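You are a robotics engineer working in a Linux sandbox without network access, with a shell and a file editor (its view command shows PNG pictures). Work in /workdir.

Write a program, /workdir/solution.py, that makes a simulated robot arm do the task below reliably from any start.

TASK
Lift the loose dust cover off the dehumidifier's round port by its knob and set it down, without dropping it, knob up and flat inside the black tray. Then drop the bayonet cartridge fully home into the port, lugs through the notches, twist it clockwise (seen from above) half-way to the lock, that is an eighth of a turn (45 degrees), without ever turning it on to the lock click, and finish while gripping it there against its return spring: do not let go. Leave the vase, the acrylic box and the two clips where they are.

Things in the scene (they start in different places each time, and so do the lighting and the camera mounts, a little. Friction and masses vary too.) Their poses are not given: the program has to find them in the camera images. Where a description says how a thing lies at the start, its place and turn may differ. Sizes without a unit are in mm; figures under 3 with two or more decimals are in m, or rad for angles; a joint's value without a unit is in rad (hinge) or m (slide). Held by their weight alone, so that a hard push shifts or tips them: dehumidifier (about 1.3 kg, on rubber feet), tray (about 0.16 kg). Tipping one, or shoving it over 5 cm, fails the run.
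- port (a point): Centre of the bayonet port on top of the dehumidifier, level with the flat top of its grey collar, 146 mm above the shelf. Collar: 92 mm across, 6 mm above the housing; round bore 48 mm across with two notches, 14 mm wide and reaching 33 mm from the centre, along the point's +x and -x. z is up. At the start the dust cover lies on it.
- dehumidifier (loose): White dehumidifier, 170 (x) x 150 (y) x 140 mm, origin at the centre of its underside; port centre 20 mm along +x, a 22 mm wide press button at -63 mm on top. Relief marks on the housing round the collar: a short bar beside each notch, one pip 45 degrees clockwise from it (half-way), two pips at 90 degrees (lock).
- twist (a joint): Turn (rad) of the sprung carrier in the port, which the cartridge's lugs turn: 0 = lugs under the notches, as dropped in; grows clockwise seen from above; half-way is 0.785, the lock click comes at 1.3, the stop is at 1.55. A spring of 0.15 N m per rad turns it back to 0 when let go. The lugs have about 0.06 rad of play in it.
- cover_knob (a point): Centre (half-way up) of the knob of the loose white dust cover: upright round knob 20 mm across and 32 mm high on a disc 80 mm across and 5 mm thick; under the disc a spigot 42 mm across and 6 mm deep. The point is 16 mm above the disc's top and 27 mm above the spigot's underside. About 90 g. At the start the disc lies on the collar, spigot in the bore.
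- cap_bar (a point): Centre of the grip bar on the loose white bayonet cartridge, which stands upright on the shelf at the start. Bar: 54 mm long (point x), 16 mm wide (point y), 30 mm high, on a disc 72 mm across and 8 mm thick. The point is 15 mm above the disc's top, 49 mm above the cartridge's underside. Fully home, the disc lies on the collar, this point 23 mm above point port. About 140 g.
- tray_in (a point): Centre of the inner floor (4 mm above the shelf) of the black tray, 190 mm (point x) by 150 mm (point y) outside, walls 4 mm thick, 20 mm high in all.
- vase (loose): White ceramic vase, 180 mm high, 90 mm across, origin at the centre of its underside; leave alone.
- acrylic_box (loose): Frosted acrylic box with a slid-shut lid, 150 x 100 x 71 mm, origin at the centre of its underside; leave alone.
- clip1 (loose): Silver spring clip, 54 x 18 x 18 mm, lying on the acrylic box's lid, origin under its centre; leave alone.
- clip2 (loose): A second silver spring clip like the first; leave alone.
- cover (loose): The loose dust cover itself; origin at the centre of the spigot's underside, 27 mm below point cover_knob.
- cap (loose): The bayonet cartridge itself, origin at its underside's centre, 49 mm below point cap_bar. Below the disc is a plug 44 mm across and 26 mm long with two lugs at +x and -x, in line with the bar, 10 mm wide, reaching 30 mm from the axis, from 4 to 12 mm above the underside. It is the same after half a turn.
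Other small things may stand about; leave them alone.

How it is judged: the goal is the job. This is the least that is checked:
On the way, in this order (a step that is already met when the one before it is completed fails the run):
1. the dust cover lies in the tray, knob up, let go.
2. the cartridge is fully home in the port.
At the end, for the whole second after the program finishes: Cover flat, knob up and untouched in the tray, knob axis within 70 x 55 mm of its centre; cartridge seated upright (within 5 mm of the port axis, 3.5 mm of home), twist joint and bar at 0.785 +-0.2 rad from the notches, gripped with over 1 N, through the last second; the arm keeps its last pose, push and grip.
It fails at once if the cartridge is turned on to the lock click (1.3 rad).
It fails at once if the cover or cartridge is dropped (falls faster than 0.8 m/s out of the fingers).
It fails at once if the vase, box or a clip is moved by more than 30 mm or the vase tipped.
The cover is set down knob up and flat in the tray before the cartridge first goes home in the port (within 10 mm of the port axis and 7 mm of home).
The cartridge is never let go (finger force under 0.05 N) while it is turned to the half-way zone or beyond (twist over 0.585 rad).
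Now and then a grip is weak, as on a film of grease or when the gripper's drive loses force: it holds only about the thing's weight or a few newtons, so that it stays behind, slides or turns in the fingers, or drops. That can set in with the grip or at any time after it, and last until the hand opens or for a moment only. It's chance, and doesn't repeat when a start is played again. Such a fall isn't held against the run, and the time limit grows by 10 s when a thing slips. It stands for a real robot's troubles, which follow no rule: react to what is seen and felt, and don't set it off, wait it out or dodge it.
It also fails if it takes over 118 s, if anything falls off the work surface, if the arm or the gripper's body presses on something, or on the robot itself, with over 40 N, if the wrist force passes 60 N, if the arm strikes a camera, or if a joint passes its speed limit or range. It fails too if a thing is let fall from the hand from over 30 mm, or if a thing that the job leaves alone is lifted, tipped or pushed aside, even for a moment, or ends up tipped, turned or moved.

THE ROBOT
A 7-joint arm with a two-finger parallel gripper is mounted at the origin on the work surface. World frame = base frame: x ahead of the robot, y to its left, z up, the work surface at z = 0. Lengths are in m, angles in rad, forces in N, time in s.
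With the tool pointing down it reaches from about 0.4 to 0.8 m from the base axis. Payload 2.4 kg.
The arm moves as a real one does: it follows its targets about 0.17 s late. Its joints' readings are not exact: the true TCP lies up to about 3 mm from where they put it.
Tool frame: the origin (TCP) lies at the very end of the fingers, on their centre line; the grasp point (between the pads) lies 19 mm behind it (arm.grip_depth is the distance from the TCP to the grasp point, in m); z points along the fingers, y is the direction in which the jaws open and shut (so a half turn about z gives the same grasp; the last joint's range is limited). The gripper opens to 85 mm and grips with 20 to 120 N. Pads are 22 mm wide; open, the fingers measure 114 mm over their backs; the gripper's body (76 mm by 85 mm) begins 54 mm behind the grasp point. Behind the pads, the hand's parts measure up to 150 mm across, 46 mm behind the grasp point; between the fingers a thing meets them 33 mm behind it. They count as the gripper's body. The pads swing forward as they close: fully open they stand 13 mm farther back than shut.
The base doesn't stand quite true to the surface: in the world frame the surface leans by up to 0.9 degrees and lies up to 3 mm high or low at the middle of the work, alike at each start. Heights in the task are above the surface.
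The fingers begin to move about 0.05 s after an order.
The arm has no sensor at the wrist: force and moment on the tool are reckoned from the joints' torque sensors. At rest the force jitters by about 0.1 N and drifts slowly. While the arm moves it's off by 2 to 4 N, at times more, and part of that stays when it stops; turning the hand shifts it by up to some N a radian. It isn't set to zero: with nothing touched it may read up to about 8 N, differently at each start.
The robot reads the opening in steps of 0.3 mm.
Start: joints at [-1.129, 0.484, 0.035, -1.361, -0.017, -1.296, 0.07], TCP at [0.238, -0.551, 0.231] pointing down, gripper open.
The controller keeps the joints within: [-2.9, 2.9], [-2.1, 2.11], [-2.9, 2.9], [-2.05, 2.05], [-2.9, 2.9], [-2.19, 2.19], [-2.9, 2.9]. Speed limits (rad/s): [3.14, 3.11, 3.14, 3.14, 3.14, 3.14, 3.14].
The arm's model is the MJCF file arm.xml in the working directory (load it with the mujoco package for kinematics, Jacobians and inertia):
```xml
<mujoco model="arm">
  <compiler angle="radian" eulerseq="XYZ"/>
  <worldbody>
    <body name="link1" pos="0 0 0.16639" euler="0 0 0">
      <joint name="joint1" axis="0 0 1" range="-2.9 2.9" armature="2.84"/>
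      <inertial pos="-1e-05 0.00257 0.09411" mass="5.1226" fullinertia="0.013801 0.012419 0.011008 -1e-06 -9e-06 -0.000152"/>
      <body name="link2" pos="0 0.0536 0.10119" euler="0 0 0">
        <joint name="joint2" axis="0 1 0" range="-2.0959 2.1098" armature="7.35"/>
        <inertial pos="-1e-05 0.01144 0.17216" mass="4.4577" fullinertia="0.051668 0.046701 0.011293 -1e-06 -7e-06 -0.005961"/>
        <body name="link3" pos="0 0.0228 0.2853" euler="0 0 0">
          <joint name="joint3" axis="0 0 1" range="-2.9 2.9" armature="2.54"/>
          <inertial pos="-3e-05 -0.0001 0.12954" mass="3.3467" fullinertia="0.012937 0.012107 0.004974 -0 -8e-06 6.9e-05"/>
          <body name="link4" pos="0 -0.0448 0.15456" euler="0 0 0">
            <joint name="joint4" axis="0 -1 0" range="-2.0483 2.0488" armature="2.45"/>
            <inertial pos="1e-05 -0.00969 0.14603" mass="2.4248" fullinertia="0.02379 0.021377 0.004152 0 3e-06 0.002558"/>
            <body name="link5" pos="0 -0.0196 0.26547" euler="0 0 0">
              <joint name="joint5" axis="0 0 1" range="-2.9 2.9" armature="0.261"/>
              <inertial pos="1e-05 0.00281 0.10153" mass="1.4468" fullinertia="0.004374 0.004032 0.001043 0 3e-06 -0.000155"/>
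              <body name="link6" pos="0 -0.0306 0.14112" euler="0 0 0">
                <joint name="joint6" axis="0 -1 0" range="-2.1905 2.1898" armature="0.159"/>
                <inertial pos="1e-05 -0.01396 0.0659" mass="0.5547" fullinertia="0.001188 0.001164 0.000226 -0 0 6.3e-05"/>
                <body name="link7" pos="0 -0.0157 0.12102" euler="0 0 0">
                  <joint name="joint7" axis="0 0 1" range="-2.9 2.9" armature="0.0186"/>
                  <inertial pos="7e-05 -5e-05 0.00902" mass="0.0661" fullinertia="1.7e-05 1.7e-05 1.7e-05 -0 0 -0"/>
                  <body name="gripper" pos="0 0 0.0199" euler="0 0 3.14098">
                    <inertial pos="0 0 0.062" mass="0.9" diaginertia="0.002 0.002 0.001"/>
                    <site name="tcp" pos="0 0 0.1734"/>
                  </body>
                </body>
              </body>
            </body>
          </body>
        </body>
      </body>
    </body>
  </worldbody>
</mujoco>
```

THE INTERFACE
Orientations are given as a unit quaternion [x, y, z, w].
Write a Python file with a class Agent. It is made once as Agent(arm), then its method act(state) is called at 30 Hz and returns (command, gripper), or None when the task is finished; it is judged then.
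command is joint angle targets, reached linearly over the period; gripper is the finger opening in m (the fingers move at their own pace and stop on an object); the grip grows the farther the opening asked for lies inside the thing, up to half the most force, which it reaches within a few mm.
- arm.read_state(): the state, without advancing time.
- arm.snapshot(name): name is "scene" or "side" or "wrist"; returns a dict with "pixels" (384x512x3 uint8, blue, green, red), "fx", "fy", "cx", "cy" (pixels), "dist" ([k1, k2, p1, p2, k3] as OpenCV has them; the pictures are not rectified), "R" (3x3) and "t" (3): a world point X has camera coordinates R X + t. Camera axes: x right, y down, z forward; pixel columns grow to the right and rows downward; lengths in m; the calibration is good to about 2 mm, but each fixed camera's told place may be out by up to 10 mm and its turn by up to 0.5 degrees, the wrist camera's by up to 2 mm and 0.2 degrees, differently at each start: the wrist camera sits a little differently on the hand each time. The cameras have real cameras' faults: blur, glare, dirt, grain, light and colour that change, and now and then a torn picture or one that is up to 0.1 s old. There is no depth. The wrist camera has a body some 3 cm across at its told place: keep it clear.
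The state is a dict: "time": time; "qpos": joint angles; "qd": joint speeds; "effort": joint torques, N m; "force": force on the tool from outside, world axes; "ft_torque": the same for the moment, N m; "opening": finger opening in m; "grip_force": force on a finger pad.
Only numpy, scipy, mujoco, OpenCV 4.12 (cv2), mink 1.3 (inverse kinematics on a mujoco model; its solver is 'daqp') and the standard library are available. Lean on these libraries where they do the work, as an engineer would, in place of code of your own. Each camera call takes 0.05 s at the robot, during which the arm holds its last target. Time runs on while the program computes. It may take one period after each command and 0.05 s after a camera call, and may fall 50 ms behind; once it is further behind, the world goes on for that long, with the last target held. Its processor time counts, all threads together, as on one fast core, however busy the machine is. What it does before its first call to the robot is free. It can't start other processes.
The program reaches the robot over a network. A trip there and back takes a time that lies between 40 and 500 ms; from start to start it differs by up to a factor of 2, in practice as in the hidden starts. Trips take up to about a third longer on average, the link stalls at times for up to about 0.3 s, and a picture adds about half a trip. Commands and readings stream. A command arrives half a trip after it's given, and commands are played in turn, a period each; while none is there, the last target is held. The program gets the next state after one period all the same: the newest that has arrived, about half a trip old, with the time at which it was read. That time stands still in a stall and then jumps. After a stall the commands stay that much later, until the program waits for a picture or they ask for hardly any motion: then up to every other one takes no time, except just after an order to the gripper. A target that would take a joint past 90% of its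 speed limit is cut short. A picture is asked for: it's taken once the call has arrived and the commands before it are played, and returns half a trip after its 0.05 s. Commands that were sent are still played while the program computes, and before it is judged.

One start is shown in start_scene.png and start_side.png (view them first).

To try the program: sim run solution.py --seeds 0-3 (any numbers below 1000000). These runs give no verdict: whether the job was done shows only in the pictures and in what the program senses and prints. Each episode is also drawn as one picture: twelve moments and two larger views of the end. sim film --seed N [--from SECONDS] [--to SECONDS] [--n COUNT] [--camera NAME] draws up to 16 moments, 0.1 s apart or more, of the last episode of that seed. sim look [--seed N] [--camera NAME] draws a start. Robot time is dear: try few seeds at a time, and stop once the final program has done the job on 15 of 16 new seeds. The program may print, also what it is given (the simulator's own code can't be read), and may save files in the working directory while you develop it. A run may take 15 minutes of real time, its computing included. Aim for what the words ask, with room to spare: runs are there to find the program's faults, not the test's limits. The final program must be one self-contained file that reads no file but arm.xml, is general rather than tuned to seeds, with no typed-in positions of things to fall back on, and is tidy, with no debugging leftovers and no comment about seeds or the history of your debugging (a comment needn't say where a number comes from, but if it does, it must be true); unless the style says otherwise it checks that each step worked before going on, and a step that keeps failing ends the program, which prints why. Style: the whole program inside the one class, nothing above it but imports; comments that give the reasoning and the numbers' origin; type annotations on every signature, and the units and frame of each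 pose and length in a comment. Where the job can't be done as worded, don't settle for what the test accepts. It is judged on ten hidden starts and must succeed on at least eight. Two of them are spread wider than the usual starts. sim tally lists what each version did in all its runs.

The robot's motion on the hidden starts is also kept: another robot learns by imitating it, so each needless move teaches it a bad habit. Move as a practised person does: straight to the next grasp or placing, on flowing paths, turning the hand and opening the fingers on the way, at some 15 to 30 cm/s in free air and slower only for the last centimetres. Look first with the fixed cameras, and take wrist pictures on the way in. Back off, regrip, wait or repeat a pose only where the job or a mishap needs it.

View /workdir/start_scene.png

View /workdir/start_side.png

```bash
cd /workdir; ls -la; sim --help; nproc; python -V; python -c "import matplotlib"
```

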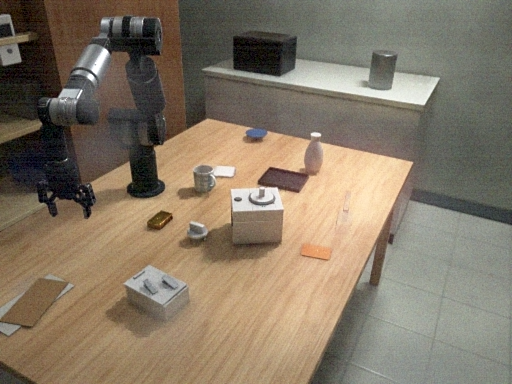

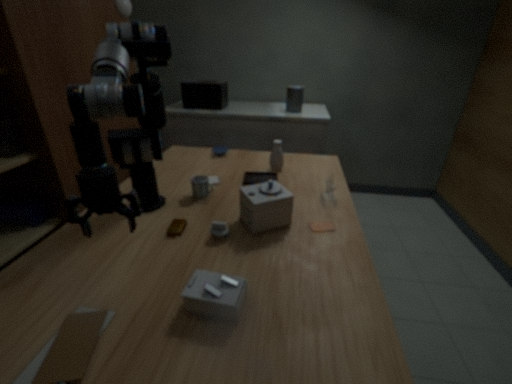

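```text
total 620
drwxr-xr-x  3 agent agent   4096 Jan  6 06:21 .
drwxr-xr-x 23 root  root    4096 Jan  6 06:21 ..
-rw-r--r--  1 agent agent   2407 Jan  1  1970 arm.xml
drwxr-xr-x  2 agent agent   4096 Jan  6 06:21 pics
-rw-r--r--  1 agent agent 353581 Jan  1  1970 start_scene.png
-rw-r--r--  1 agent agent 261542 Jan  1  1970 start_side.png
usage: sim [-h] {run,look,film,tally} ...

positional arguments:
  {run,look,film,tally}

options:
  -h, --help            show this help message and exit
4
Python 3.13.15
Traceback (most recent call last):
  File "<string>", line 1, in <module>
    import matplotlib
ModuleNotFoundError: No module named 'matplotlib'
```

```bash
cd /workdir; ls pics; for c in run look film tally; do sim $c --help; done; pip list 2>/dev/null
```

```text
usage: sim run [-h] [--seeds SEEDS] [--film] program

positional arguments:
  program

options:
  -h, --help     show this help message and exit
  --seeds SEEDS
  --film
usage: sim look [-h] [--seed SEED] [--camera CAMERA]

options:
  -h, --help       show this help message and exit
  --seed SEED
  --camera CAMERA
usage: sim film [-h] [--seed SEED] [--from START] [--to STOP] [--n N]
                [--camera CAMERA]

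options:
  -h, --help       show this help message and exit
  --seed SEED
  --from START
  --to STOP
  --n N
  --camera CAMERA
usage: sim tally [-h] [program]

positional arguments:
  program

options:
  -h, --help  show this help message and exit
```

```bash
cd /workdir; mkdir -p data; cat > cap0.py <<'E'
import numpy as np, pickle, time, os
class Agent:
    def __init__(s, arm):
        s.arm=arm
        print([a for a in dir(arm) if not a.startswith('_')], arm.grip_depth)
    def act(s, st):
        print(st)
        out={'st':st}
        for n in ['scene','side','wrist','scene','side']:
            d=s.arm.snapshot(n); out.setdefault(n,[]).append(d)
            print(n, s.arm.read_state()['time'], {k:(np.round(v,4).tolist()) for k,v in d.items() if k!='pixels'}) 
        k=len([f for f in os.listdir('data') if f.startswith('s')])
        pickle.dump(out,open(f'data/s{time.time_ns()}.pkl','wb'))
        return None
E
sim run cap0.py --seeds 0-1; ls data pics; sim look --seed 2; sim look --seed 2 --camera wrist
```

```text
seed 0: ran (3.13 s)
  peaks (forces smoothed over 0.04 s; joint_speed as a share of its limit): {'wrist_N': 0.02, 'joint_speed': 0.0}
  printed:
    ['MotionError', 'grip_depth', 'read_state', 'snapshot'] 0.0187
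    {'time': 0.0, 'qpos': array([-1.12932512,  0.48451254,  0.03539186, -1.36105086, -0.01701159,
           -1.29653847,  0.07012645]), 'qd': array([-0.00128077, -0.00064568, -0.0013224 ,  0.00069749,  0.00054862,
            0.00158783, -0.00015689]), 'effort': array([ -1.41235378, -41.2510327 ,  -2.85738108,  18.3792473 ,
            -1.35602236,   0.34999068,   0.12138356]), 'force': array([ 1.77663572,  1.98737819, -3.23780878]), 'ft_torque': array([ 0.31827534, -0.15054465,  0.08144232]), 'grip_force': 0.0, 'opening': 0.08544}
    scene 0.25 {'fx': 428.856, 'fy': 428.856, 'cx': 255.5, 'cy': 191.5, 'dist': [0.0, 0.0, 0.0, 0.0, 0.0], 'R': [[0.8912, 0.4536, -0.0045], [0.226, -0.4526, -0.8626], [-0.3933, 0.7678, -0.5058]], 't': [-0.4491, -0.0162, 1.8218]}
    side 0.625 {'fx': 277.5893, 'fy': 277.5893, 'cx': 257.548, 'cy': 188.236, 'dist': [0.0, 0.0, 0.0, 0.0, 0.0], 'R': [[0.9927, 0.1207, 0.0015], [0.0552, -0.4425, -0.8951], [-0.1074, 0.8886, -0.446]], 't': [-0.5159, 0.0658, 1.2715]}
    wrist 1.0 {'fx': 185.1298, 'fy': 185.2373, 'cx': 257.5307, 'cy': 194.3974, 'dist': [0.0, 0.0, 0.0, 0.0, 0.0], 'R': [[-0.918, -0.3966, 0.0004], [-0.3768, 0.8723, 0.3116], [-0.1239, 0.2859, -0.9502]], 't': [-0.0028, 0.5297, 0.5669]}
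    scene 1.3667 {'fx': 428.856, 'fy': 428.856, 'cx': 255.5, 'cy': 191.5, 'dist': [0.0, 0.0, 0.0, 0.0, 0.0], 'R': [[0.8912, 0.4536, -0.0045], [0.226, -0.4526, -0.8626], [-0.3933, 0.7678, -0.5058]], 't': [-0.4491, -0.0162, 1.8218]}
    side 1.7 {'fx': 277.5893, 'fy': 277.5893, 'cx': 257.548, 'cy': 188.236, 'dist': [0.0, 0.0, 0.0, 0.0, 0.0], 'R': [[0.9927, 0.1207, 0.0015], [0.0552, -0.4425, -0.8951], [-0.1074, 0.8886, -0.446]], 't': [-0.5159, 0.0658, 1.2715]}
seed 1: ran (2.73 s)
  peaks (forces smoothed over 0.04 s; joint_speed as a share of its limit): {'wrist_N': 0.02, 'joint_speed': 0.0}
  printed:
    ['MotionError', 'grip_depth', 'read_state', 'snapshot'] 0.0187
    {'time': 0.0, 'qpos': array([-1.12930817,  0.48452807,  0.03536822, -1.36106773, -0.0170068 ,
           -1.29649363,  0.07009294]), 'qd': array([-0.00110878, -0.00020887,  0.00092163,  0.00171502,  0.00069626,
            0.00069503,  0.00018008]), 'effort': array([ 9.10574037e-01, -4.00592339e+01, -1.03563109e+00,  1.63778308e+01,
           -3.90952785e-01, -3.39460563e-01,  2.06936716e-03]), 'force': array([-0.09837808, -2.91228217, -0.86237017]), 'ft_torque': array([-0.00126416,  0.00565506, -0.03361784]), 'grip_force': 0.0, 'opening': 0.08544}
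    scene 0.2083 {'fx': 428.856, 'fy': 428.856, 'cx': 255.5, 'cy': 191.5, 'dist': [0.0, 0.0, 0.0, 0.0, 0.0], 'R': [[0.8916, 0.4528, 0.0044], [0.2226, -0.4298, -0.8751], [-0.3943, 0.7812, -0.484]], 't': [-0.4529, -0.0204, 1.8165]}
    side 0.45 {'fx': 277.5893, 'fy': 277.5893, 'cx': 257.548, 'cy': 188.236, 'dist': [0.0, 0.0, 0.0, 0.0, 0.0], 'R': [[0.9942, 0.1033, -0.0314], [0.0199, -0.4615, -0.8869], [-0.1061, 0.8811, -0.4609]], 't': [-0.515, 0.0833, 1.2668]}
    wrist 0.7167 {'fx': 185.1298, 'fy': 185.2373, 'cx': 257.5307, 'cy': 194.3974, 'dist': [0.0, 0.0, 0.0, 0.0, 0.0], 'R': [[-0.918, -0.3966, 0.0004], [-0.3768, 0.8723, 0.3116], [-0.1239, 0.2859, -0.9502]], 't': [-0.0028, 0.5297, 0.5669]}
    scene 1.0583 {'fx': 428.856, 'fy': 428.856, 'cx': 255.5, 'cy': 191.5, 'dist': [0.0, 0.0, 0.0, 0.0, 0.0], 'R': [[0.8916, 0.4528, 0.0044], [0.2226, -0.4298, -0.8751], [-0.3943, 0.7812, -0.484]], 't': [-0.4529, -0.0204, 1.8165]}
    side 1.3583 {'fx': 277.5893, 'fy': 277.5893, 'cx': 257.548, 'cy': 188.236, 'dist': [0.0, 0.0, 0.0, 0.0, 0.0], 'R': [[0.9942, 0.1033, -0.0314], [0.0199, -0.4615, -0.8869], [-0.1061, 0.8811, -0.4609]], 't': [-0.515, 0.0833, 1.2668]}
2 run
data:
s1799216521665029588.pkl
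s1799216521756362483.pkl

pics:
picture: /workdir/pics/look_1.png
picture: /workdir/pics/look_2.png
```

```bash
cd /workdir; for s in 3 4 5 6 7 8 9 10 11 12 13; do sim look --seed $s --camera scene; done; python -c "
import cv2,glob
for f in sorted(glob.glob('pics/*')): print(f, cv2.imread(f).shape)"
```

View /workdir/pics/look_1.png

View /workdir/pics/look_2.png

```text
picture: /workdir/pics/look_3.png
picture: /workdir/pics/look_4.png
picture: /workdir/pics/look_5.png
picture: /workdir/pics/look_6.png
picture: /workdir/pics/look_7.png
picture: /workdir/pics/look_8.png
picture: /workdir/pics/look_9.png
picture: /workdir/pics/look_10.png
picture: /workdir/pics/look_11.png
picture: /workdir/pics/look_12.png
picture: /workdir/pics/look_13.png
pics/look_1.png (384, 512, 3)
pics/look_10.png (384, 512, 3)
pics/look_11.png (384, 512, 3)
pics/look_12.png (384, 512, 3)
pics/look_13.png (384, 512, 3)
pics/look_2.png (384, 512, 3)
pics/look_3.png (384, 512, 3)
pics/look_4.png (384, 512, 3)
pics/look_5.png (384, 512, 3)
pics/look_6.png (384, 512, 3)
pics/look_7.png (384, 512, 3)
pics/look_8.png (384, 512, 3)
pics/look_9.png (384, 512, 3)
```

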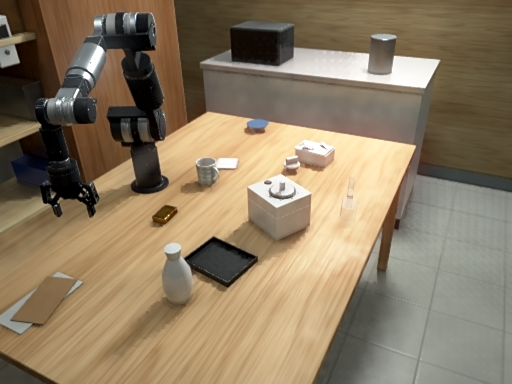

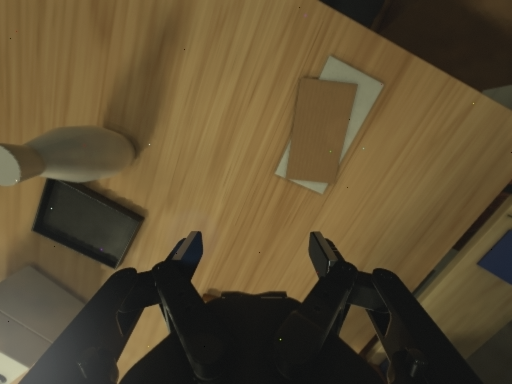

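```bash
cd /workdir; python -c "
import cv2,numpy as np
ims=[cv2.imread(f'pics/look_{i}.png') for i in [1]+list(range(3,14))]
ims=[cv2.resize(i[90:340,90:430],None,fx=1.5,fy=1.5,interpolation=cv2.INTER_CUBIC) for i in ims]
cv2.imwrite('m.png',np.vstack([np.hstack(ims[i:i+3]) for i in range(0,12,3)]))"
```

View /workdir/m.png

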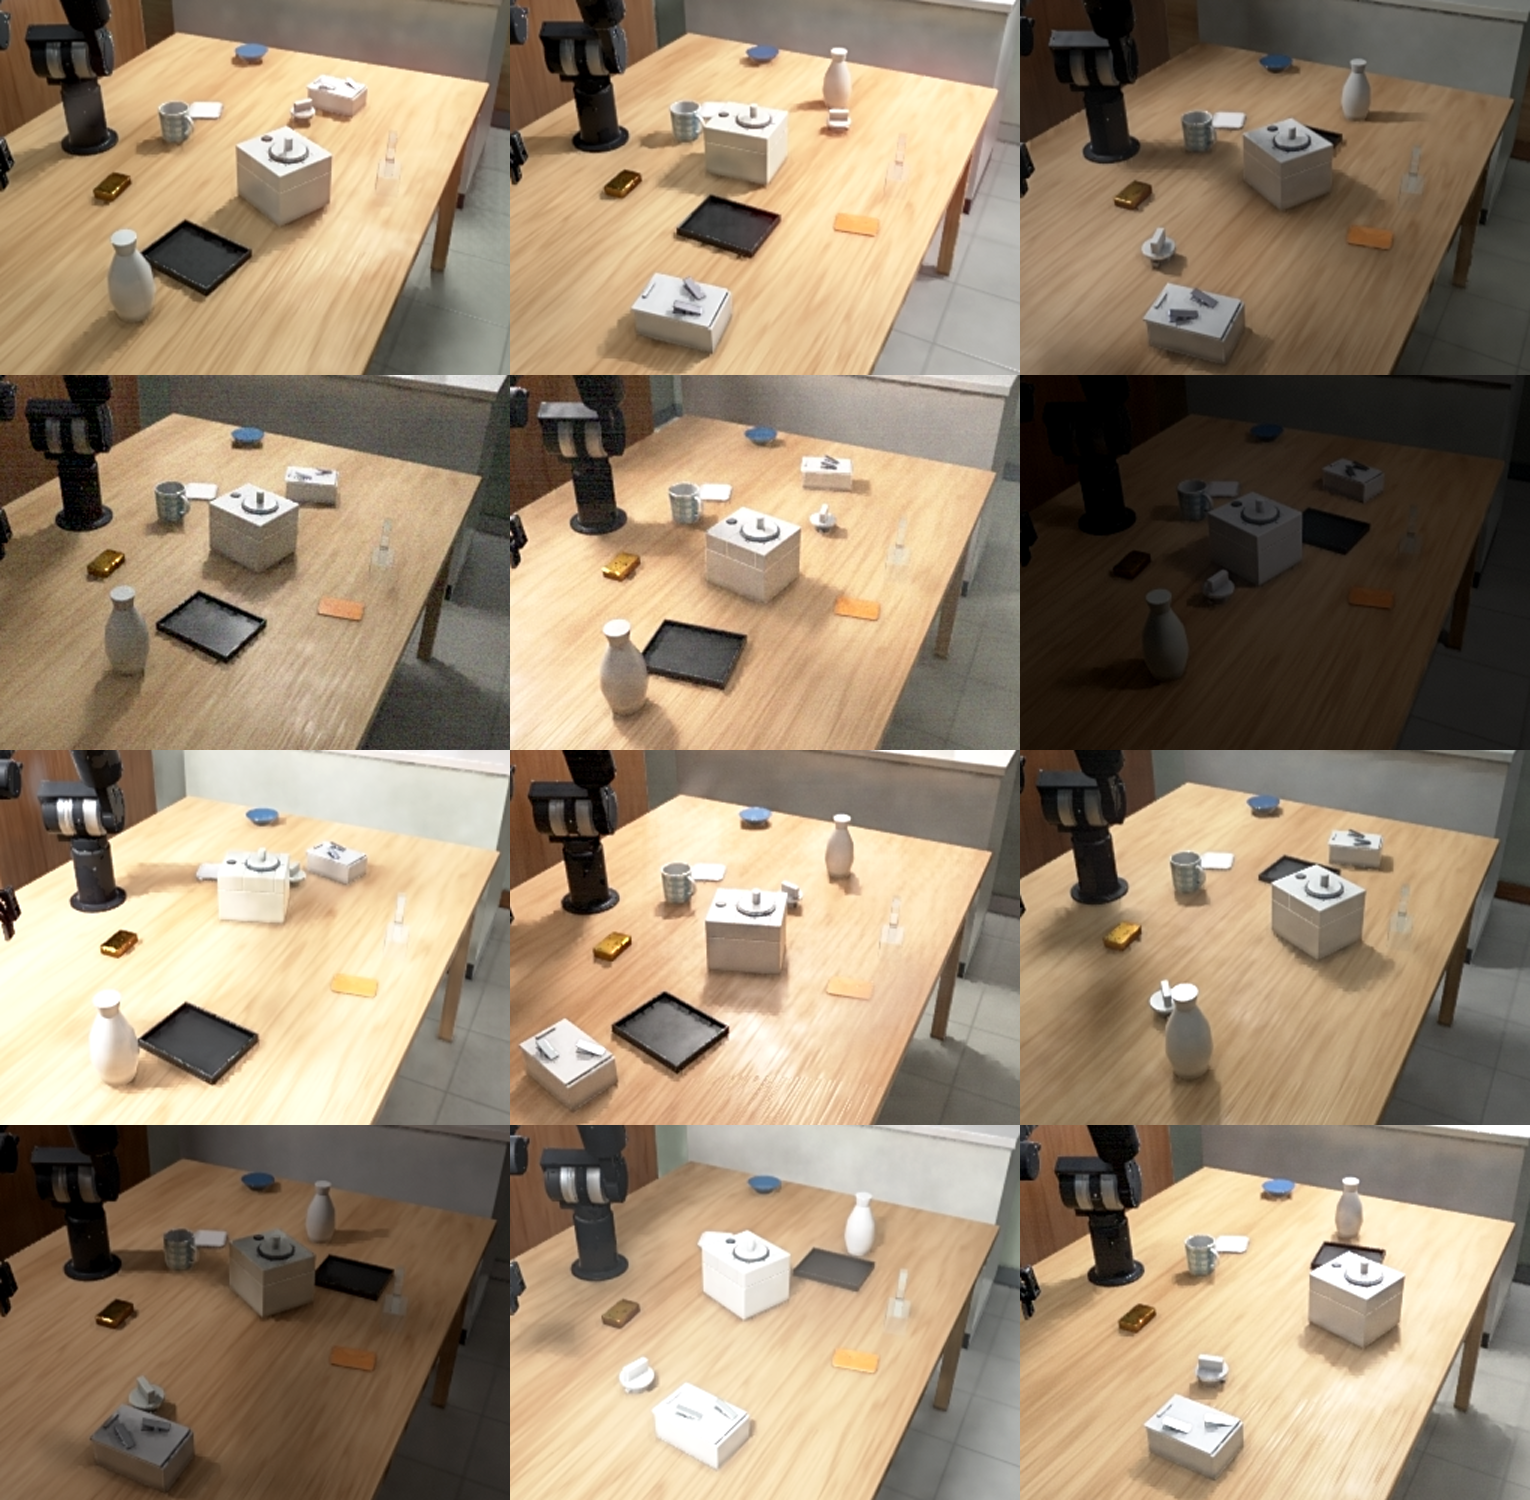

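```bash
cd /workdir; cat > k.py <<'E'
import mujoco, numpy as np, pickle, glob
np.set_printoptions(precision=4,suppress=True)
m=mujoco.MjModel.from_xml_path('arm.xml'); d=mujoco.MjData(m)
for f in sorted(glob.glob('data/s*')):
    o=pickle.load(open(f,'rb'))
    d.qpos[:]=o['st']['qpos']; mujoco.mj_kinematics(m,d)
    p=d.site_xpos[0]; R=d.site_xmat[0].reshape(3,3); print(p,R,sep='\n')
    w=o['wrist'][0]; Rc=np.array(w['R']); c=-Rc.T@w['t']
    print('cam in tool',R.T@(c-p)); print(R.T@Rc.T)
    for n in ['scene','side']:
        w=o[n][0]; Rc=np.array(w['R']); print(n,-Rc.T@w['t'])
        for u in [(258,242),(283,180),(197,238),(157,305),(314,170),(204,190)]:
            r=Rc.T@np.array([(u[0]-w['cx'])/w['fx'],(u[1]-w['cy'])/w['fy'],1]); c=-Rc.T@w['t']
            if n=='scene': print(u,c-r*c[2]/r[2])
E
python k.py
```

```text
[ 0.238  -0.5507  0.2312]
[[ 0.3967 -0.9179 -0.    ]
 [-0.9179 -0.3967  0.0002]
 [-0.0002 -0.0001 -1.    ]]
cam in tool [ 0.08    0.0027 -0.1425]
[[-0.0001 -0.9503 -0.3114]
 [ 1.     -0.0002  0.0004]
 [-0.0005 -0.3114  0.9503]]
scene [ 1.1247 -1.2227  0.8633]
(258, 242) [ 0.5909 -0.1443  0.    ]
(283, 180) [0.4811 0.3187 0.    ]
(197, 238) [ 0.3919 -0.2203  0.    ]
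(157, 305) [ 0.4739 -0.5439 -0.    ]
(314, 170) [0.5671 0.4754 0.    ]
(204, 190) [0.2242 0.0833 0.    ]
side [ 0.6447 -1.0245  0.6416]
[ 0.238  -0.5507  0.2312]
[[ 0.3967 -0.918  -0.    ]
 [-0.918  -0.3967  0.0002]
 [-0.0002 -0.0001 -1.    ]]
cam in tool [ 0.08    0.0027 -0.1424]
[[-0.0001 -0.9503 -0.3114]
 [ 1.     -0.0002  0.0004]
 [-0.0005 -0.3114  0.9503]]
scene [ 1.1204 -1.2024  0.9055]
(258, 242) [ 0.5815 -0.1334 -0.    ]
(283, 180) [0.4788 0.3143 0.    ]
(197, 238) [ 0.3788 -0.2091  0.    ]
(157, 305) [ 0.4556 -0.5307  0.    ]
(314, 170) [0.567  0.4639 0.    ]
(204, 190) [0.217  0.0864 0.    ]
side [ 0.645  -1.0384  0.6267]
```

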